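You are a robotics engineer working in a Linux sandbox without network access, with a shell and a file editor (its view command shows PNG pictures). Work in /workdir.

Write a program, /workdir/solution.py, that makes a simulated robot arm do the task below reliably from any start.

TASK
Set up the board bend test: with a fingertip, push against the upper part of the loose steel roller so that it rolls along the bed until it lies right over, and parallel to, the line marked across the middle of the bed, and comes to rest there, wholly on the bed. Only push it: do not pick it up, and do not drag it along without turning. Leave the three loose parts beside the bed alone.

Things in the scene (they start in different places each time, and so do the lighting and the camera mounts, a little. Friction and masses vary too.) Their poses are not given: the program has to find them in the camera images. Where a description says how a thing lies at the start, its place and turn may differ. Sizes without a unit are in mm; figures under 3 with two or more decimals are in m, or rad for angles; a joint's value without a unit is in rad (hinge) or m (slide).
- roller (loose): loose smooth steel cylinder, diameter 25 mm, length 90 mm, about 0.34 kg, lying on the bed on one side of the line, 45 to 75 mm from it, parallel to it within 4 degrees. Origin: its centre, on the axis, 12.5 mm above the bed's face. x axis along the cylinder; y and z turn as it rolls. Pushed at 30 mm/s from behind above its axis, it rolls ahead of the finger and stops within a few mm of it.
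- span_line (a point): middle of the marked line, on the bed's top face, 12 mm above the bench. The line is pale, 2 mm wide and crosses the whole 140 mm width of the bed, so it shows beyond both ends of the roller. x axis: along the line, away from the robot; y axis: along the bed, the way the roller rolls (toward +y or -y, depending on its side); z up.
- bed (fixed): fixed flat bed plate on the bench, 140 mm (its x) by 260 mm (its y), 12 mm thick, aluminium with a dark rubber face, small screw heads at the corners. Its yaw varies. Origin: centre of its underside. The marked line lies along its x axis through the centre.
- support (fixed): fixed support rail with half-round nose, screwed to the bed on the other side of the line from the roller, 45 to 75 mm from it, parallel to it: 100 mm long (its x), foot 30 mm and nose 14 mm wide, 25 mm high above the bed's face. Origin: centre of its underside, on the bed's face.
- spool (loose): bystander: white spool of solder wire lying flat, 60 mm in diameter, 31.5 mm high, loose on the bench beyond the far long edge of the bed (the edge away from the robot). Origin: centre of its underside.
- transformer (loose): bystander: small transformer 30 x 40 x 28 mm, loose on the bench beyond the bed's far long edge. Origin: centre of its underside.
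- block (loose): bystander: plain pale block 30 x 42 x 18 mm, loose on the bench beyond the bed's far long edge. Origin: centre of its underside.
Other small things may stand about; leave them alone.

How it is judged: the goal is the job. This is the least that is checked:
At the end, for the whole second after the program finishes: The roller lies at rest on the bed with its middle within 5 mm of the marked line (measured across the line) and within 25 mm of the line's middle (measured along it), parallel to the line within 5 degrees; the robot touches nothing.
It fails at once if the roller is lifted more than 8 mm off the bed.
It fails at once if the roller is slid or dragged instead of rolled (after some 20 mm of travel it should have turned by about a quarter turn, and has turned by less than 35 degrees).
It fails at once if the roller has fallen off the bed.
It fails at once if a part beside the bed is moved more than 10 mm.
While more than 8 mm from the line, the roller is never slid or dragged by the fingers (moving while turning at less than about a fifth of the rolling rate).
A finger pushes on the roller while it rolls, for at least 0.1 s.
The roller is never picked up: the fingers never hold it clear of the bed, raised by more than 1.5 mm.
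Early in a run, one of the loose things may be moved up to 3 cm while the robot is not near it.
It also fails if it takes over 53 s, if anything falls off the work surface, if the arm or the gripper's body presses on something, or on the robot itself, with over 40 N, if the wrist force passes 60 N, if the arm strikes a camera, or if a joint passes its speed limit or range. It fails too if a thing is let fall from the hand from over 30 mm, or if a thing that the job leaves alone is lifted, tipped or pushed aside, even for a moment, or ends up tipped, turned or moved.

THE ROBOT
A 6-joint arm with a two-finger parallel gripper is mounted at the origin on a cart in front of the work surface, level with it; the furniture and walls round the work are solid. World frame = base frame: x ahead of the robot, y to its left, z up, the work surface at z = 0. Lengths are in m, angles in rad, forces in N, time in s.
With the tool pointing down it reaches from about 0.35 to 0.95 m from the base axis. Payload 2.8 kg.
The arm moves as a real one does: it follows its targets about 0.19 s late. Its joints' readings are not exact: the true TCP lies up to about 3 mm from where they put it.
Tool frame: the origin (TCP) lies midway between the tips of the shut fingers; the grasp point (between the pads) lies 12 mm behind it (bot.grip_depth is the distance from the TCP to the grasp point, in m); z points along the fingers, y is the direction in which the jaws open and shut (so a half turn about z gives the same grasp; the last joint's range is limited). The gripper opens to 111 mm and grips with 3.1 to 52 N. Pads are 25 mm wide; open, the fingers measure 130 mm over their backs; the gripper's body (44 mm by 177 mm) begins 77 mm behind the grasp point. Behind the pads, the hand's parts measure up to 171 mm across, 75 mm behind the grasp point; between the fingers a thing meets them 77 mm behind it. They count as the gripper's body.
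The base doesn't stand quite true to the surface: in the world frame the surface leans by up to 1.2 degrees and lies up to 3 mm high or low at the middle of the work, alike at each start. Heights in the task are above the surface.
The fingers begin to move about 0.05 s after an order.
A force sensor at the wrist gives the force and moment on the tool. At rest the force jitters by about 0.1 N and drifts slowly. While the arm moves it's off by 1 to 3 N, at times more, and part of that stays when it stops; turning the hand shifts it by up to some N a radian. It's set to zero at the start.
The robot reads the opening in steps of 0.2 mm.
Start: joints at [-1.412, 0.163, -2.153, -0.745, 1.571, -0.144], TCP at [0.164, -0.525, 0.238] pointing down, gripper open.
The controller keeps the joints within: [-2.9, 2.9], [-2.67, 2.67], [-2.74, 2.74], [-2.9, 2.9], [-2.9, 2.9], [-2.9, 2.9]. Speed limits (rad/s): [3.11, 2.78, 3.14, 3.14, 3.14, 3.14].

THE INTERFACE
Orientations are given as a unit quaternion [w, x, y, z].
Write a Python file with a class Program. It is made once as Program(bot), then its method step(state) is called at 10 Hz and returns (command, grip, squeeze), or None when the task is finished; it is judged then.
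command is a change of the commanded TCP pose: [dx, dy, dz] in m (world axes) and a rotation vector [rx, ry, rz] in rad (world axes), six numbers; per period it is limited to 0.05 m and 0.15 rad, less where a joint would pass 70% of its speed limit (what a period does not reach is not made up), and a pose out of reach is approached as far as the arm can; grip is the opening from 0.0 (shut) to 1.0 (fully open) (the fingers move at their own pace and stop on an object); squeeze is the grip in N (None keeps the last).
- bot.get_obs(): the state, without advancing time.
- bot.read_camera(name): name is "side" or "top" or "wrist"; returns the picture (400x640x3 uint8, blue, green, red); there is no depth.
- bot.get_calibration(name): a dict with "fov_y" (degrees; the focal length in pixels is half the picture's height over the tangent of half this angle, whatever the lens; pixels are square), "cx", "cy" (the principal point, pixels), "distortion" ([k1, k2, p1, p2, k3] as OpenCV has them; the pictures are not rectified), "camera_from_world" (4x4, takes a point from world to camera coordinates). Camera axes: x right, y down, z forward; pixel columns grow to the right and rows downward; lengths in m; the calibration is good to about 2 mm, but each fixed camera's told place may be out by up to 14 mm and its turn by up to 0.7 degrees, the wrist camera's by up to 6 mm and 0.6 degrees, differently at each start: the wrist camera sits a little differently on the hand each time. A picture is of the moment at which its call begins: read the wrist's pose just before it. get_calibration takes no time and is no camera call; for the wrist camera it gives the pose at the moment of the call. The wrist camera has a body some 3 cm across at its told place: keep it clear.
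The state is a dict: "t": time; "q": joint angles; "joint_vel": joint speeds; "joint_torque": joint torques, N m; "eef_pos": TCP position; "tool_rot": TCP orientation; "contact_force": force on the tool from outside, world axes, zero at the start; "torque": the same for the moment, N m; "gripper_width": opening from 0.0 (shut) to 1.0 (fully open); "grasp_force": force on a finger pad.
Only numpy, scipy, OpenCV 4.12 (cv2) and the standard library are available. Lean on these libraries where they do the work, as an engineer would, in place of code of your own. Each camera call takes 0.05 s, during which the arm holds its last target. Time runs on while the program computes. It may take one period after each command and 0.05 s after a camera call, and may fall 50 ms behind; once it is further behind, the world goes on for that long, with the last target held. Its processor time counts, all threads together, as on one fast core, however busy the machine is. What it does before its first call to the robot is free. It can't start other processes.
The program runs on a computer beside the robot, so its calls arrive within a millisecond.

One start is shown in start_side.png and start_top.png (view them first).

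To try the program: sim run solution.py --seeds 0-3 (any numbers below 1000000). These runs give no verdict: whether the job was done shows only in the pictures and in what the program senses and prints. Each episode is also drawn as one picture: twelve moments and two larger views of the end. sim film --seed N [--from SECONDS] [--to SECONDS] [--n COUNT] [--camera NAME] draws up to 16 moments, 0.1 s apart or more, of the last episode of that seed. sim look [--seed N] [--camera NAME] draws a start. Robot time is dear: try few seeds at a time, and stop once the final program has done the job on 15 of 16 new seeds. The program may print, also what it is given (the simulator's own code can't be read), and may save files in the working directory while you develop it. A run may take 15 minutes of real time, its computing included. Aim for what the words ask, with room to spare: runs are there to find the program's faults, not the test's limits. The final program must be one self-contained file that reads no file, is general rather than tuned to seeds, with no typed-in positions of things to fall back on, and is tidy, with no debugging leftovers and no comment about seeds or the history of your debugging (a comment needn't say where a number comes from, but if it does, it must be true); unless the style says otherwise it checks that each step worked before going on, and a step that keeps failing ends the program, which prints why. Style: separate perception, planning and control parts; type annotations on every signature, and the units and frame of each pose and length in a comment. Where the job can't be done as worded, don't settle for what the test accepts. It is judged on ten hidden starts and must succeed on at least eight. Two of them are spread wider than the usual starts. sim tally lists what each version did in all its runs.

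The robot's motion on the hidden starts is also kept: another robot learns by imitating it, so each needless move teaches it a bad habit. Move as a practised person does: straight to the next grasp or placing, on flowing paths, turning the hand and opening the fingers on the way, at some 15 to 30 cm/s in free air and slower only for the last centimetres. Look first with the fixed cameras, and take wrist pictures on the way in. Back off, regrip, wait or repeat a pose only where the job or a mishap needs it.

View /workdir/start_side.png

View /workdir/start_top.png

```bash
cd /workdir; ls -la; sim --help; sim run --help; sim look --help; sim film --help; python3 -c "import cv2,scipy;print(cv2.__version__)"; nproc
```

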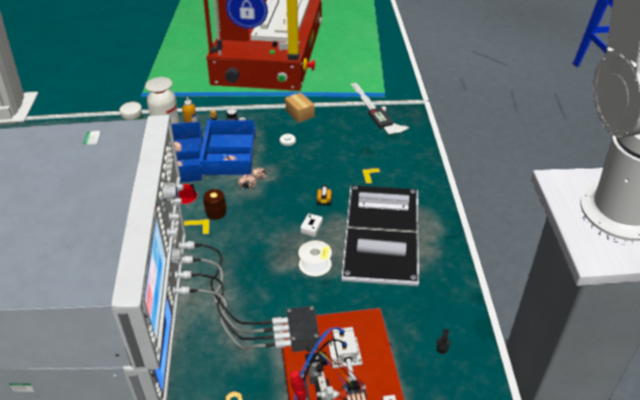

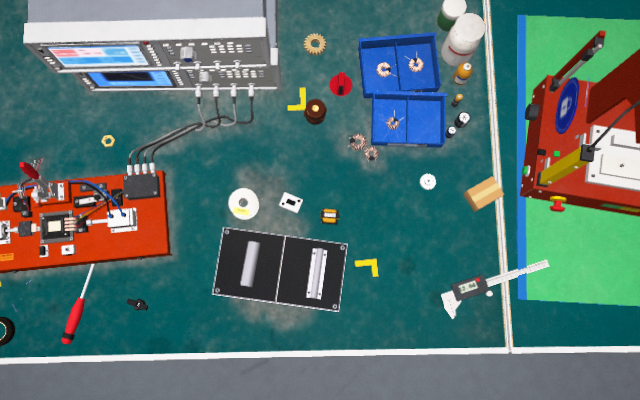

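```text
total 716
drwxr-xr-x  3 agent agent   4096 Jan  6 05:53 .
drwxr-xr-x 23 root  root    4096 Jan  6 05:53 ..
drwxr-xr-x  2 agent agent   4096 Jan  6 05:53 pics
-rw-r--r--  1 agent agent 326832 Jan  1  1970 start_side.png
-rw-r--r--  1 agent agent 393030 Jan  1  1970 start_top.png
usage: sim [-h] {run,look,film,tally} ...

positional arguments:
  {run,look,film,tally}

options:
  -h, --help            show this help message and exit
usage: sim run [-h] [--seeds SEEDS] [--film] program

positional arguments:
  program

options:
  -h, --help     show this help message and exit
  --seeds SEEDS
  --film
usage: sim look [-h] [--seed SEED] [--camera CAMERA]

options:
  -h, --help       show this help message and exit
  --seed SEED
  --camera CAMERA
usage: sim film [-h] [--seed SEED] [--from START] [--to STOP] [--n N]
                [--camera CAMERA]

options:
  -h, --help       show this help message and exit
  --seed SEED
  --from START
  --to STOP
  --n N
  --camera CAMERA
4.12.0
4
```

```bash
cd /workdir; mkdir -p d; cat > probe.py <<'E'
import numpy as np, cv2, pickle, time, glob
class Program:
    def __init__(s,bot):
        s.bot=bot
        d={}
        for n in("top","side","wrist"):
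            d[n]=(bot.get_calibration(n),bot.read_camera(n))
        d['obs']=bot.get_obs()
        k=len(glob.glob('/workdir/d/p*.pkl'))
        pickle.dump(d,open(f'/workdir/d/p{k}.pkl','wb'))
        if k==0:
            print(d['obs'],[d[n][0] for n in("top","side","wrist")],bot.grip_depth, dir(bot))
    def step(s,st): return None
E
sim run probe.py --seeds 0-0; ls d pics; sim look --seed 1; sim look --seed 1 --camera wrist; sim tally
```

```text
seed 0: ran (1.45 s)
  peaks (forces smoothed over 0.04 s; joint_speed as a share of its limit): {'wrist_N': 0.01, 'joint_speed': 0.0}
  printed:
    {'t': 0.15, 'q': array([-1.41241428,  0.16308054, -2.1537877 , -0.74446258,  1.57078266,
           -0.14433224]), 'joint_vel': array([ 0.00069241, -0.00192866, -0.00134035,  0.00055036,  0.00109022,
           -0.00035987]), 'joint_torque': array([-3.91173656e-01, -2.30197120e+01,  1.65464807e+01, -4.35379272e+00,
           -1.41471203e-02, -2.79107082e-03]), 'eef_pos': array([ 0.16391985, -0.52454338,  0.23784976]), 'tool_rot': array([-5.60108200e-04,  8.05639914e-01, -5.92404998e-01, -5.77764469e-04]), 'contact_force': array([-0.02297885,  0.10116561, -0.06553852]), 'torque': array([ 0.01779626, -0.00675464, -0.00631512]), 'grasp_force': 0.0, 'gripper_width': 0.9998377793799567} [{'fov_y': 34.29453314381854, 'cx': 314.27353699314284, 'cy': 207.02868986864246, 'distortion': array([0.04697155, 0.        , 0.        , 0.        , 0.        ]), 'camera_from_world': array([[-0.00314116, -0.99998167,  0.00517689, -0.02186285],
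           [-0.98397428,  0.00216784, -0.17829727,  0.64015517],
           [ 0.17828277, -0.00565399, -0.98396305,  1.24856546],
           [ 0.        ,  0.        ,  0.        ,  1.        ]])}, {'fov_y': 32.95175636918959, 'cx': 320.6941166663945, 'cy': 202.27756744685917, 'distortion': array([-0.20144298,  0.        ,  0.        ,  0.        ,  0.        ]), 'camera_from_world': array([[-0.99731605,  0.06907259, -0.0242832 ,  0.61949976],
           [ 0.06338481,  0.6485121 , -0.75856076,  0.02383945],
           [-0.03664781, -0.758064  , -0.65114968,  1.33693001],
           [ 0.        ,  0.        ,  0.        ,  1.        ]])}, {'fov_y': 63.59889914687697, 'cx': 323.70676444601736, 'cy': 198.47096807785846, 'distortion': array([-0.01468547,  0.        ,  0.        ,  0.        ,  0.        ]), 'camera_from_world': array([[-9.54299352e-01, -2.98852300e-01,  2.23859681e-04,
             6.33241613e-03],
           [-2.85517159e-01,  9.11938145e-01,  2.94701156e-01,
             4.86132874e-01],
           [-8.82762644e-02,  2.81169206e-01, -9.55589440e-01,
             5.68666916e-01],
           [ 0.00000000e+00,  0.00000000e+00,  0.00000000e+00,
             1.00000000e+00]])}] 0.0115 ['PlanningError', '__class__', '__delattr__', '__dict__', '__dir__', '__doc__', '__eq__', '__format__', '__ge__', '__getattribute__', '__getstate__', '__gt__', '__hash__', '__init__', '__init_subclass__', '__le__', '__lt__', '__module__', '__ne__', '__new__', '__reduce__', '__reduce_ex__', '__repr__', '__setattr__', '__sizeof__', '__str__', '__subclasshook__', '__weakref__', 'get_calibration', 'get_obs', 'grip_depth', 'read_camera']
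1 run
d:
p0.pkl

pics:
picture: /workdir/pics/look_1.png
picture: /workdir/pics/look_2.png
version 1, probe.py: 1 runs, on seeds 0; peak wrist force 0 N, highest fall 0 mm, largest shift of a thing to be left alone 0 mm
The program as it stands hasn't run.
```

View /workdir/pics/look_1.png

View /workdir/pics/look_2.png

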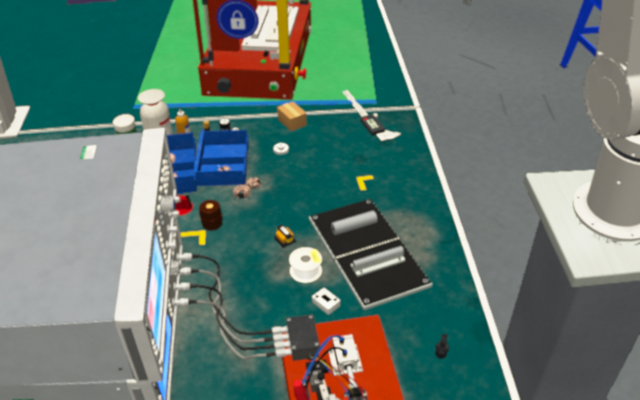

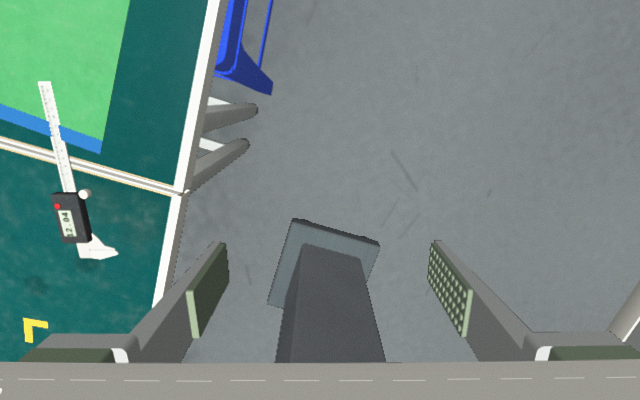

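```bash
cd /workdir; sim run probe.py --seeds 1-11 | grep -c ran; cat > v.py <<'E'
import pickle,cv2,numpy as np
from scipy.spatial.transform import Rotation as R
ims=[];ims2=[]
for k in range(12):
    d=pickle.load(open(f'd/p{k}.pkl','rb'))
    ims.append(cv2.resize(d['top'][1][150:370,150:430],None,fx=1.6,fy=1.6,interpolation=cv2.INTER_CUBIC))
    ims2.append(cv2.resize(d['side'][1][130:350,230:510],None,fx=1.6,fy=1.6,interpolation=cv2.INTER_CUBIC))
    o=d['obs'];T=np.eye(4);T[:3,:3]=R.from_quat(o['tool_rot'],scalar_first=True).as_matrix();T[:3,3]=o['eef_pos']
    M=np.linalg.inv(T)@np.linalg.inv(d['wrist'][0]['camera_from_world'])
    print(k,[np.linalg.inv(d[n][0]['camera_from_world'])[:3,3].round(3) for n in('top','side')],M[:3,3].round(4),R.from_matrix(M[:3,:3]).as_euler('xyz',degrees=True).round(2),d['wrist'][0]['fov_y'],o['eef_pos'].round(3))
print(M.round(3),T.round(3))
cv2.imwrite('pics/a.png',np.vstack([np.hstack(ims[i:i+4]) for i in(0,4,8)]))
cv2.imwrite('pics/b.png',np.vstack([np.hstack(ims2[i:i+4]) for i in(0,4,8)]))
E
python3 v.py
```

View /workdir/pics/a.png

View /workdir/pics/b.png

```text
11
0 [array([ 0.407, -0.016,  1.343]), array([0.665, 0.955, 0.904])] [ 0.0823 -0.0069 -0.1624] [-1.705e+01  3.000e-02  8.996e+01] 63.59889914687697 [ 0.164 -0.525  0.238]
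1 [array([ 0.397, -0.024,  1.332]), array([0.683, 0.959, 0.928])] [ 0.0823 -0.0068 -0.1625] [-1.704e+01  2.000e-02  8.996e+01] 63.59889914687697 [ 0.164 -0.525  0.238]
2 [array([ 0.404, -0.035,  1.363]), array([0.664, 0.96 , 0.922])] [ 0.0823 -0.0068 -0.1625] [-1.705e+01  3.000e-02  8.996e+01] 63.59889914687697 [ 0.164 -0.525  0.238]
3 [array([ 0.39 , -0.035,  1.369]), array([0.69 , 0.959, 0.925])] [ 0.0823 -0.0068 -0.1625] [-1.704e+01  3.000e-02  8.996e+01] 63.59889914687697 [ 0.164 -0.525  0.238]
4 [array([ 0.401, -0.026,  1.325]), array([0.672, 0.958, 0.929])] [ 0.0823 -0.0068 -0.1624] [-1.705e+01  3.000e-02  8.996e+01] 63.59889914687697 [ 0.164 -0.525  0.238]
5 [array([ 0.376, -0.028,  1.358]), array([0.69 , 0.949, 0.918])] [ 0.0823 -0.0068 -0.1624] [-1.705e+01  3.000e-02  8.997e+01] 63.59889914687697 [ 0.164 -0.525  0.238]
6 [array([ 0.381, -0.044,  1.361]), array([0.664, 0.957, 0.935])] [ 0.0823 -0.0068 -0.1625] [-1.704e+01  3.000e-02  8.996e+01] 63.59889914687697 [ 0.164 -0.525  0.238]
7 [array([ 0.396, -0.018,  1.329]), array([0.665, 0.94 , 0.902])] [ 0.0823 -0.0068 -0.1624] [-1.705e+01  2.000e-02  8.996e+01] 63.59889914687697 [ 0.164 -0.525  0.238]
8 [array([ 0.376, -0.025,  1.357]), array([0.69 , 0.96 , 0.926])] [ 0.0823 -0.0068 -0.1625] [-1.705e+01  2.000e-02  8.996e+01] 63.59889914687697 [ 0.164 -0.525  0.238]
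9 [array([ 0.378, -0.028,  1.362]), array([0.681, 0.939, 0.909])] [ 0.0823 -0.0068 -0.1625] [-1.705e+01  3.000e-02  8.996e+01] 63.59889914687697 [ 0.164 -0.525  0.238]
10 [array([ 0.375, -0.03 ,  1.333]), array([0.673, 0.952, 0.918])] [ 0.0823 -0.0068 -0.1624] [-1.705e+01  3.000e-02  8.996e+01] 63.59889914687697 [ 0.164 -0.525  0.238]
11 [array([ 0.391, -0.036,  1.364]), array([0.679, 0.982, 0.909])] [ 0.0823 -0.0069 -0.1624] [-1.705e+01  3.000e-02  8.996e+01] 63.59889914687697 [ 0.164 -0.525  0.238]
[[ 0.001 -0.956 -0.293  0.082]
 [ 1.     0.001  0.001 -0.007]
 [-0.    -0.293  0.956 -0.162]
 [ 0.     0.     0.     1.   ]] [[ 0.298 -0.955 -0.     0.164]
 [-0.955 -0.298  0.002 -0.525]
 [-0.002 -0.    -1.     0.238]
 [ 0.     0.     0.     1.   ]]
```

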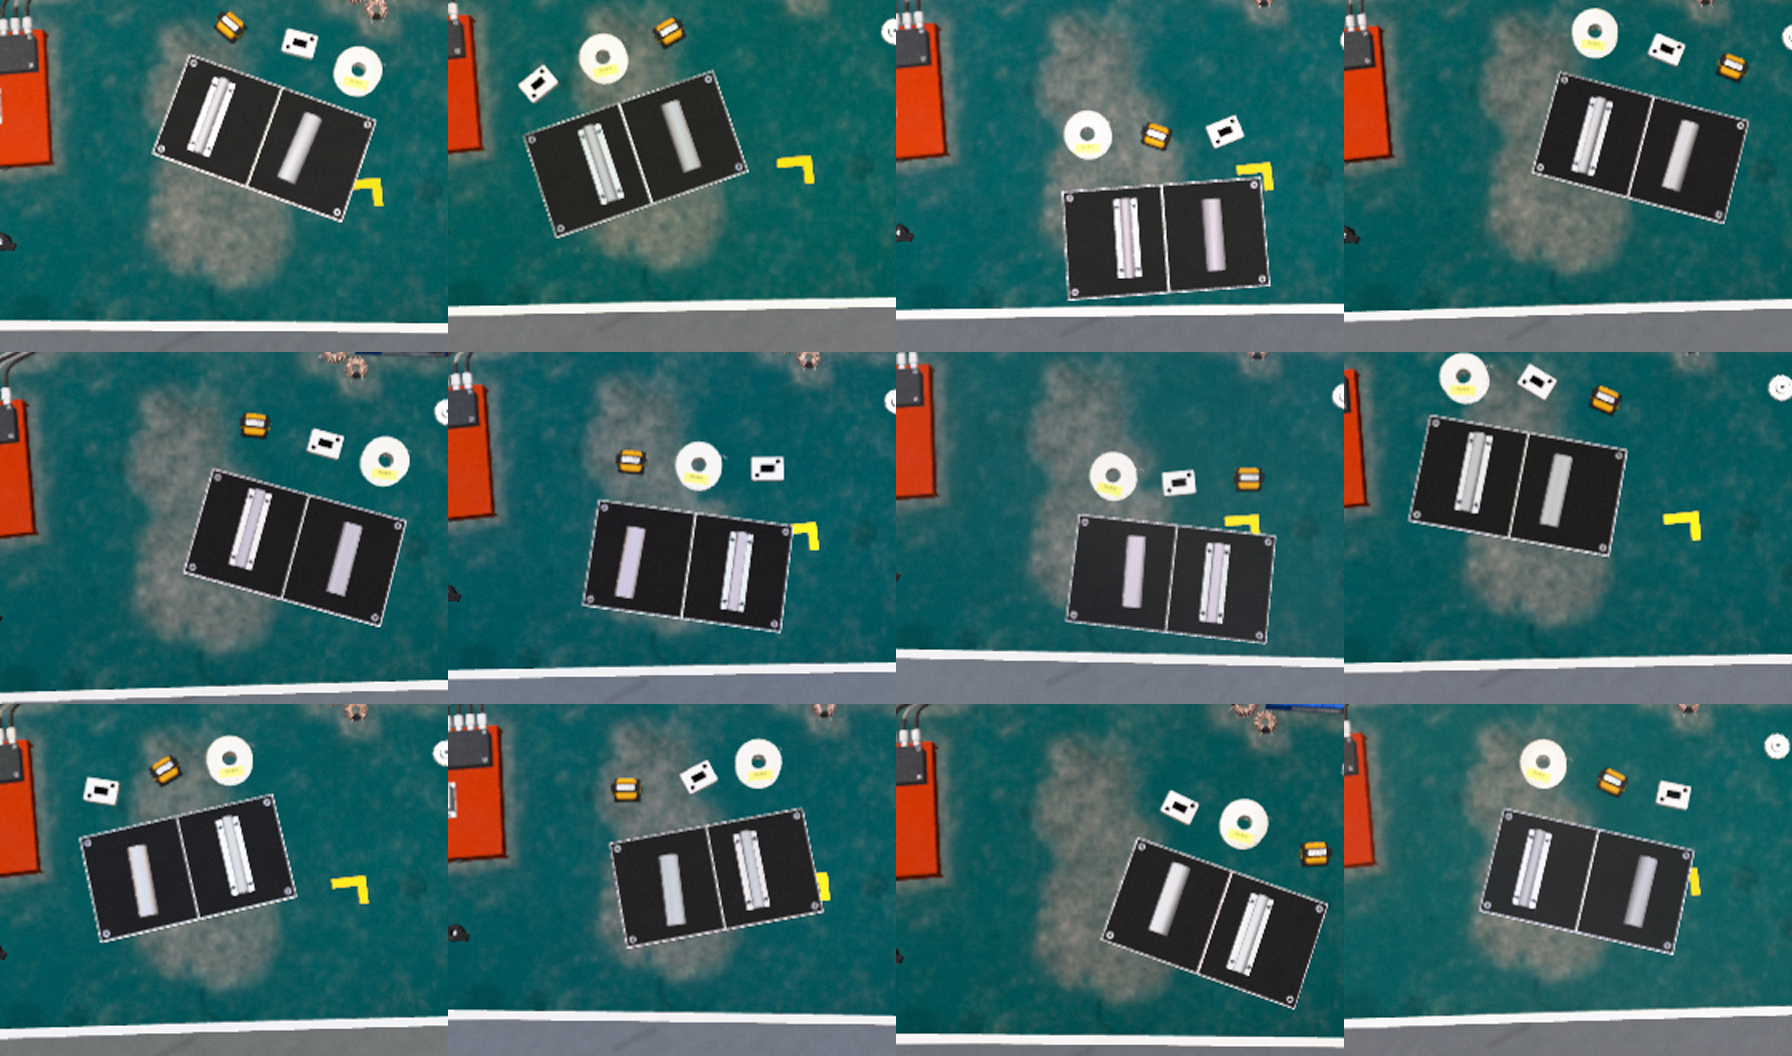

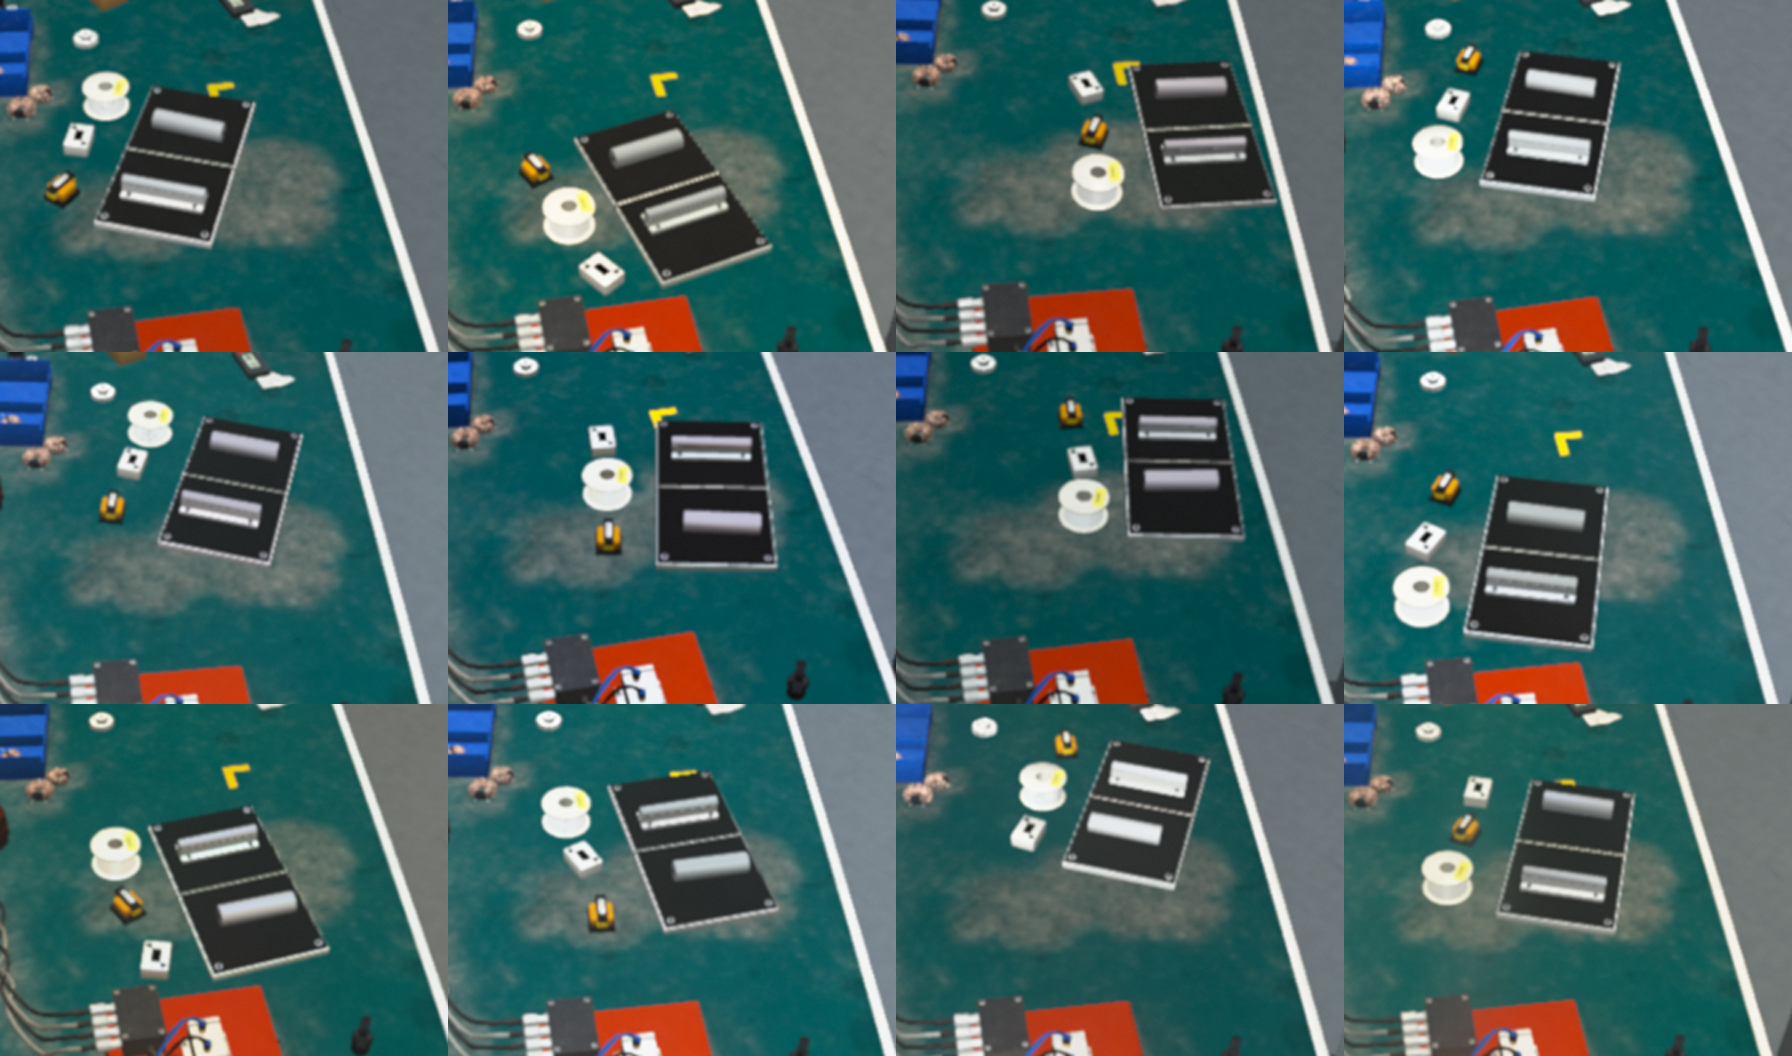

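```bash
cd /workdir; cat > v2.py <<'E'
import pickle,cv2,numpy as np
ims=[]
for k in range(6):
    d=pickle.load(open(f'd/p{k}.pkl','rb'))
    ims.append(cv2.resize(d['wrist'][1][200:400,100:560],None,fx=2,fy=2,interpolation=cv2.INTER_CUBIC))
cv2.imwrite('pics/a.png',np.vstack([np.hstack(ims[i:i+2]) for i in(0,2,4)]))
E
python3 v2.py
```

View /workdir/pics/a.png

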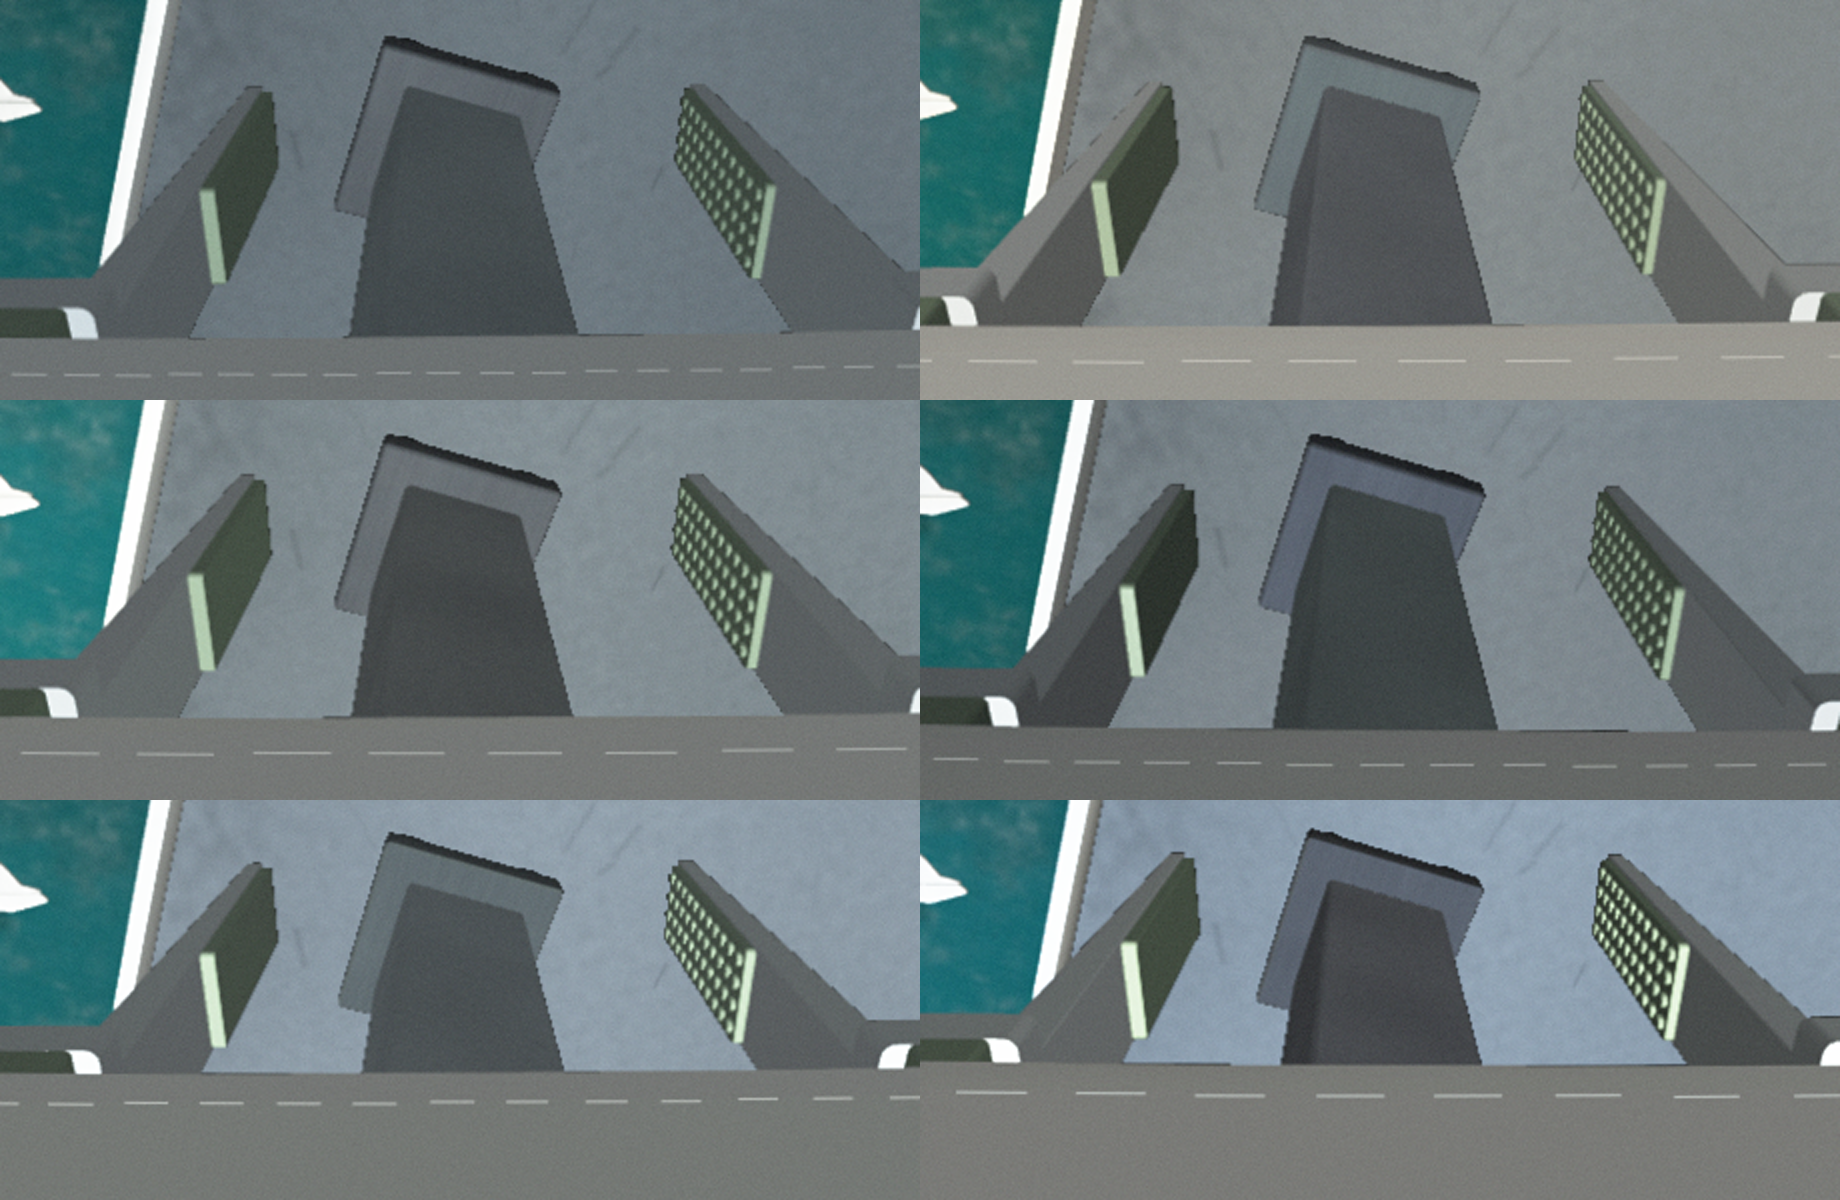

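```bash
cd /workdir; cat > v3.py <<'E'
import pickle,cv2,numpy as np
from scipy.spatial.transform import Rotation as R
out=[];vis=[]
for k in range(12):
    d=pickle.load(open(f'd/p{k}.pkl','rb'));c,im=d['wrist']
    o=d['obs'];T=np.eye(4);T[:3,:3]=R.from_quat(o['tool_rot'],scalar_first=True).as_matrix();T[:3,3]=o['eef_pos']
    M=np.linalg.inv(T)@np.linalg.inv(c['camera_from_world'])
    f=200/np.tan(np.radians(c['fov_y']/2));K=np.array([[f,0,c['cx']],[0,f,c['cy']],[0,0,1]])
    g=im.astype(np.float32);G=g[...,1]
    row=[];v=[]
    for x0 in(185,460):
        roi=g[275:355,x0:x0+45]
        gr=cv2.GaussianBlur(roi,(0,0),.7)
        gm=(gr[...,1]-(gr[...,0]+gr[...,2])/2)>6
        top=np.percentile(gr[...,1][gm],90)
        m=(gm&(gr[...,1]>.78*top)).astype(np.uint8)
        m=cv2.morphologyEx(m,cv2.MORPH_OPEN,np.ones((9,2),np.uint8),anchor=(-1,-1)) if 0 else cv2.morphologyEx(m,cv2.MORPH_OPEN,np.ones((7,3),np.uint8))
        n,l,s,ce=cv2.connectedComponentsWithStats(m);i=1+s[1:,4].argmax()
        row.append(ce[i]+[x0,275]);vv=roi.astype(np.uint8);v.append(vv.copy());vv[l==i]=(0,0,255);v.append(vv)
        print(s[i],roi[l==i].mean(0).round(),end=' ')
    vis.append(np.hstack(v))
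    r=cv2.undistortPoints(np.array(row)[:,None],K,c['distortion'])[:,0];r=np.c_[r,[1,1]]@M[:3,:3].T
    r/=r[:,2:];s=0.114/(r[1,1]-r[0,1]);P=M[:3,3]+s*r
    print((P*1000).round(1).ravel());out.append(P.mean(0))
print(np.mean(out,0),np.std(out,0))
cv2.imwrite('pics/a.png',cv2.resize(np.vstack([np.hstack(vis[i:i+3]) for i in(0,3,6,9)]),None,fx=3,fy=3,interpolation=cv2.INTER_NEAREST))
E
python3 v3.py
```

View /workdir/pics/a.png

```text
[ 16  20  11  47 315] [150. 171. 147.] [ 16  18  12  47 242] [141. 160. 138.] [ -4.  -55.5 -49.9  -2.9  58.5 -49.9]
[  2  16  12  48 317] [161. 192. 174.] [  2  15  10  47 215] [153. 182. 165.] [ -3.  -61.4 -49.1  -2.4  52.6 -49.1]
[ 10  13  12  48 337] [173. 199. 175.] [ 15  12  10  47 217] [168. 194. 171.] [ -0.3 -57.1 -50.6   0.6  56.9 -50.6]
[ 16  19  10  44 269] [196. 219. 198.] [ 11  20  10  45 201] [159. 185. 162.] [ -4.3 -56.4 -47.5  -5.4  57.6 -47.5]
[ 16   2  11  47 306] [207. 230. 210.] [  7   0  10  47 207] [201. 225. 204.] [  0.3 -57.2 -43.4   1.1  56.8 -43.4]
[ 16   0  12  44 310] [217. 239. 224.] [ 13   0  11  45 203] [212. 236. 220.] [  3.5 -55.8 -45.4   3.3  58.2 -45.4]
[ 12  16  12  49 332] [196. 218. 193.] [ 20  15  12  48 247] [188. 208. 185.] [ -0.4 -55.5 -52.5   0.2  58.5 -52.5]
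[  7  12  11  47 306] [200. 225. 201.] [  9  11  10  47 206] [194. 220. 195.] [ -0.4 -58.9 -49.5  -0.1  55.1 -49.5]
[   5   13   40   67 1417] [152. 161. 146.] [  7  16  11  47 230] [170. 202. 183.] [-14.2 -56.1 -43.5  -6.6  57.9 -43.5]
[ 16  12  12  47 321] [200. 223. 199.] [ 18  12  12  48 244] [193. 215. 192.] [ -0.1 -54.9 -49.7  -0.4  59.1 -49.7]
[ 19  17  10  46 281] [174. 197. 176.] [ 12  18  11  46 265] [168. 188. 169.] [ -4.6 -55.5 -46.5  -5.2  58.5 -46.5]
[  6  14  12  46 327] [142. 171. 151.] [  0  12   8  46 183] [141. 169. 150.] [ -4.1 -61.1 -45.3  -3.1  52.9 -45.3]
[-0.00220022 -0.00012048 -0.04774462] [0.0034413  0.00210011 0.00278997]
```

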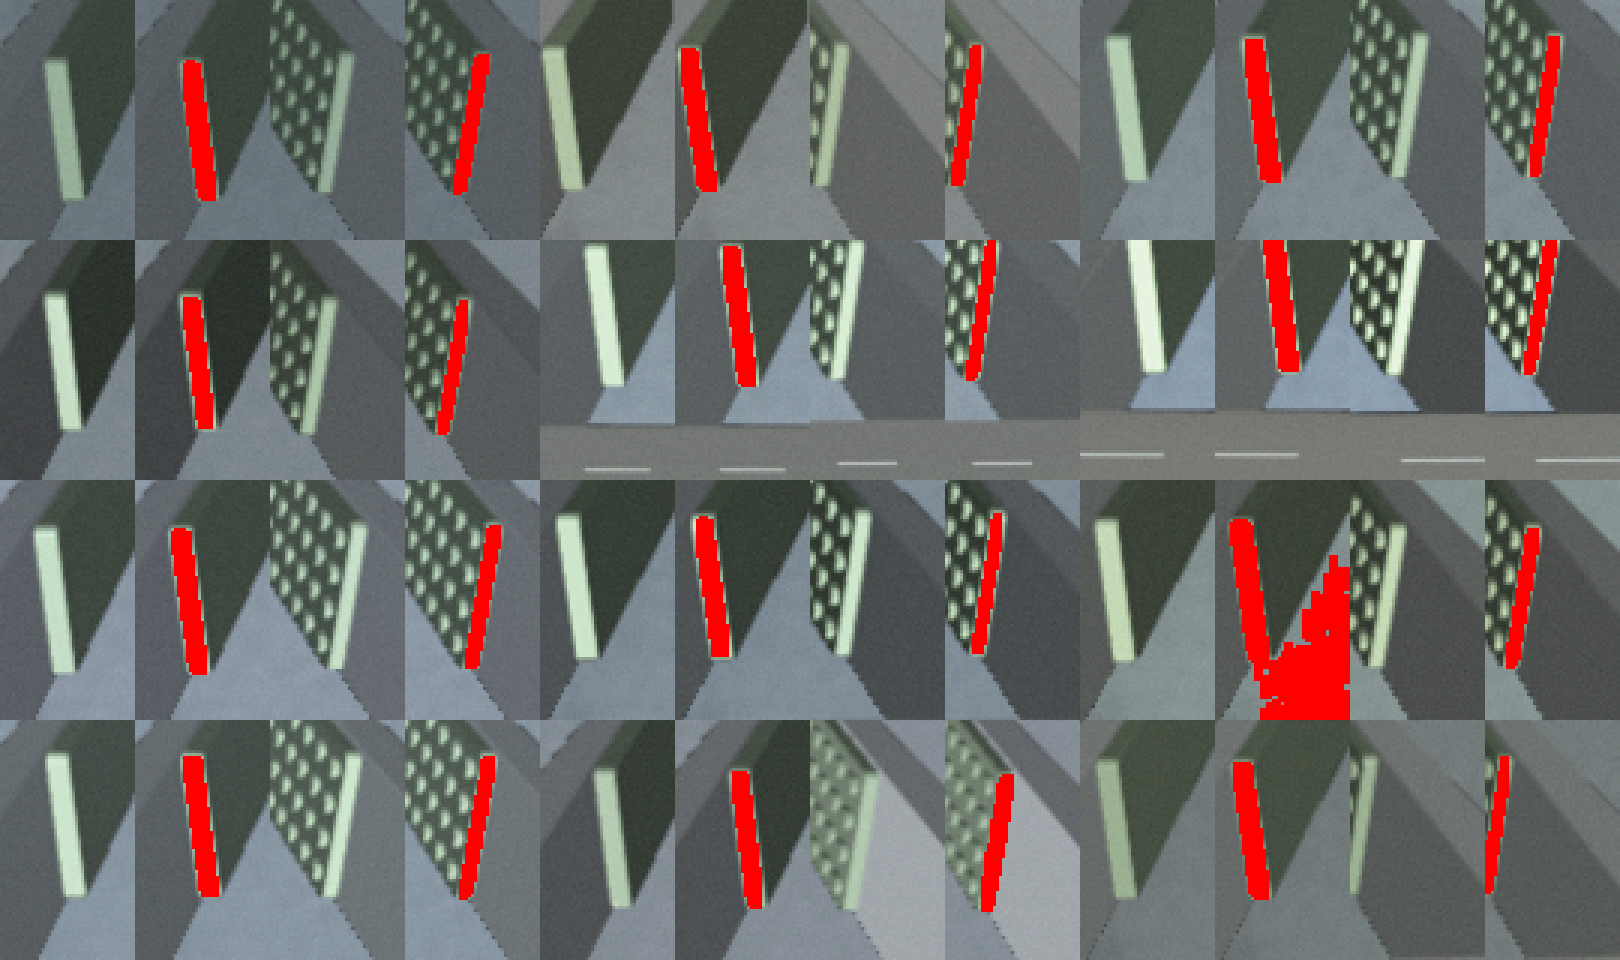

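```bash
cd /workdir; cat > per.py <<'E'
import numpy as np, cv2
from scipy.spatial.transform import Rotation as R
def pose(p,yaw=0.):
    T=np.eye(4);T[:3,:3]=R.from_euler('z',yaw).as_matrix();T[:3,3]=p;return T
class View:
    def __init__(s,c,im):
        f=im.shape[0]/2/np.tan(np.radians(c['fov_y']/2));s.K=np.array([[f,0,c['cx']],[0,f,c['cy']],[0,0,1]]);s.d=np.asarray(c['distortion'],float);s.T=c['camera_from_world'];s.im=im
        s.g=im.max(2).astype(np.float32)
    def plan(s,M,half,res,im=None):
        n=np.round(np.array(half)/res).astype(int)
        H=M[:3,[0,1,3]]@np.array([[res,0,-n[0]*res],[0,res,-n[1]*res],[0,0,1]])
        u,v=cv2.initUndistortRectifyMap(s.K,s.d,np.linalg.inv(H),np.eye(3),tuple(int(k) for k in 2*n+1),cv2.CV_32FC1)
        return cv2.remap(s.g if im is None else im,u,v,cv2.INTER_LINEAR,borderMode=cv2.BORDER_REPLICATE)
def find(v):
    res=.004;c=np.array([.55,0,.012]);half=(.36,.48)
    P=v.plan(v.T@pose(c),half,res,cv2.GaussianBlur(v.g,(0,0),.8));P=np.minimum(P,np.median(P))
    g=np.arange(-42,43)*res;X,Y=np.meshgrid(g,g);best=[]
    for yaw in np.radians(np.arange(-60,61,3)):
        x=abs(X*np.cos(yaw)+Y*np.sin(yaw));y=abs(-X*np.sin(yaw)+Y*np.cos(yaw))
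        e=np.maximum(x-.068,y-.128);i=(e<0)&(e>-.012);o=(e>0)&(e<.012)
        k=(o/o.sum()-i/i.sum()).astype(np.float32)
        _,m,_,l=cv2.minMaxLoc(cv2.filter2D(P,-1,k));best.append((m/np.median(P),yaw,l))
    m,yaw,l=max(best)
    B=pose(c+[l[0]*res-half[0],l[1]*res-half[1],0],yaw)
    Q=v.plan(v.T@B@pose([0,0,.0125]),(.066,.12),.001)
    thr=np.median(Q)+.35*(np.percentile(Q,95)-np.median(Q))
    mk=cv2.morphologyEx((Q>thr).astype(np.uint8),cv2.MORPH_OPEN,np.ones((9,9),np.uint8))
    n,lb,st,ce=cv2.connectedComponentsWithStats(mk)
    return m,B,[(st[i,2:].tolist(),(ce[i]-[66,120]).round(1)) for i in range(1,n)]
if __name__=='__main__':
    import pickle,time
    for k in range(12):
        d=pickle.load(open(f'd/p{k}.pkl','rb'));t=time.process_time();m,B,b=find(View(*d['top']))
        print(k,round(m,2),B[:2,3].round(3),np.degrees(np.arctan2(B[1,0],B[0,0])).round(),b,round(time.process_time()-t,3))
E
python3 per.py
cat > ex1.py <<'E'
import pickle,glob
E
sed '/__main__/,$d' per.py >> ex1.py; cat >> ex1.py <<'E'
class Program:
    def __init__(s,bot):
        s.bot=bot;s.log=[];s.gen=s.run();s.k=len(glob.glob('/workdir/d/e*.pkl'))
        o=bot.get_obs();s.p=o['eef_pos'].copy();s.r=R.from_quat(o['tool_rot'],scalar_first=True)
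    def snap(s,tag):
        o=s.bot.get_obs();c=s.bot.get_calibration('wrist');s.log.append((tag,o,c,s.bot.read_camera('wrist'),s.p.copy()))
    def move(s,p,r,n,tag,cam=1):
        p0=s.p.copy();r0=s.r;rv=(r*r0.inv()).as_rotvec()
        for i in range(1,n+1):
            u=i/n;u=u*u*(3-2*u);pp=p0+(p-p0)*u;rr=R.from_rotvec(rv*u)*r0
            if cam and i%cam==0:s.snap(tag)
            else:s.log.append((tag,s.bot.get_obs(),None,None,s.p.copy()))
            c=np.r_[pp-s.p,(rr*s.r.inv()).as_rotvec()];s.p=pp;s.r=rr
            yield c,0.,10.
    def run(s):
        m,B,b=find(View(s.bot.get_calibration('top'),s.bot.read_camera('top')));s.B=B
        s.snap('start')
        ro=min(b,key=lambda q:q[0][2])[1]/1000;sg=np.sign(ro[1]);s.ro=ro
        r=R.from_matrix(B[:3,:3]@np.diag([1,-1,-1]))
        yield from s.move((B@[ro[0],ro[1]+sg*.035,.15,1])[:3],r,30,'go',4)
        yield from s.move((B@[ro[0],ro[1]+sg*.035,.04,1])[:3],r,12,'down',2)
        yield from s.move(s.p,r,6,'still',3)
        pickle.dump((B,ro,s.log),open(f'/workdir/d/e{s.k}.pkl','wb'))
    def step(s,st): return next(s.gen,None)
E
sim run ex1.py --seeds 0-0;sim run ex1.py --seeds 5-5
```

```text
0 0.38 [ 0.59  -0.024] -21.0 [([92, 28, 2186], array([  1.4, -48.5])), ([104, 33, 3207], array([-0.9, 71.6])), ([6, 8, 48], array([-63.5, 116.5])), ([9, 5, 45], array([ 55., 118.]))] 0.61
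1 0.37 [0.526 0.068] 18.0 [([9, 5, 45], array([ -60., -118.])), ([92, 24, 2181], array([  1.3, -62.5])), ([101, 31, 3092], array([ 1.4, 45. ]))] 0.574
2 0.4 [ 0.434 -0.048] 0.0 [([92, 28, 2149], array([  4.4, -61.4])), ([102, 36, 3166], array([ 1.3, 49. ])), ([6, 32, 191], array([ 63.5, 104.6]))] 0.562
3 0.45 [ 0.562 -0.076] -15.0 [([5, 7, 35], array([ -64., -117.])), ([92, 29, 2175], array([ -1.6, -52.2])), ([104, 33, 3154], array([-3.2, 65.5])), ([9, 5, 45], array([ 61., 118.]))] 0.559
4 0.39 [ 0.51  -0.076] -18.0 [([91, 24, 2112], array([  0.7, -63.1])), ([101, 32, 3096], array([ 5.4, 60.4]))] 0.561
5 0.43 [ 0.478 -0.008] -9.0 [([101, 31, 3089], array([ -1.4, -60.9])), ([91, 27, 2168], array([-8.2, 75.9]))] 0.567
6 0.34 [ 0.442 -0.068] -6.0 [([102, 33, 3119], array([  2.5, -54.1])), ([92, 29, 2193], array([ 2.8, 49.9])), ([9, 5, 45], array([-61., 118.]))] 0.571
7 0.43 [0.566 0.052] -12.0 [([92, 24, 2184], array([  3.2, -47.5])), ([102, 34, 3193], array([ 4.4, 59.4])), ([8, 7, 56], array([-62.5, 117. ]))] 0.596
8 0.41 [0.546 0.048] 12.0 [([104, 32, 3185], array([  1.1, -63.5])), ([93, 27, 2233], array([-3. , 59.2]))] 0.564
9 0.43 [ 0.534 -0.024] 12.0 [([102, 32, 3127], array([ -0.2, -46.6])), ([92, 30, 2200], array([-4.6, 58.5])), ([9, 6, 53], array([ 62.1, 117.5]))] 0.557
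10 0.38 [ 0.474 -0.104] -18.0 [([101, 32, 3073], array([ -0.3, -47.2])), ([92, 25, 2178], array([ 9.2, 63. ])), ([10, 5, 50], array([-58.5, 118. ]))] 0.558
11 0.33 [ 0.514 -0.024] -15.0 [([91, 24, 2088], array([  2.8, -70.8])), ([101, 33, 3147], array([-0.3, 73. ]))] 0.574
seed 0: ran (7.08 s, 0.13 s of it while the program computed)
  peaks (forces smoothed over 0.04 s; joint_speed as a share of its limit): {'wrist_N': 1.15, 'joint_speed': 0.28}
seed 0 drawn, picture: /workdir/pics/film_13_0.png
1 run
seed 5: ran (7.28 s, 0.33 s of it while the program computed)
  peaks (forces smoothed over 0.04 s; joint_speed as a share of its limit): {'wrist_N': 0.93, 'joint_speed': 0.28}
seed 5 drawn, picture: /workdir/pics/film_14_5.png
1 run
```

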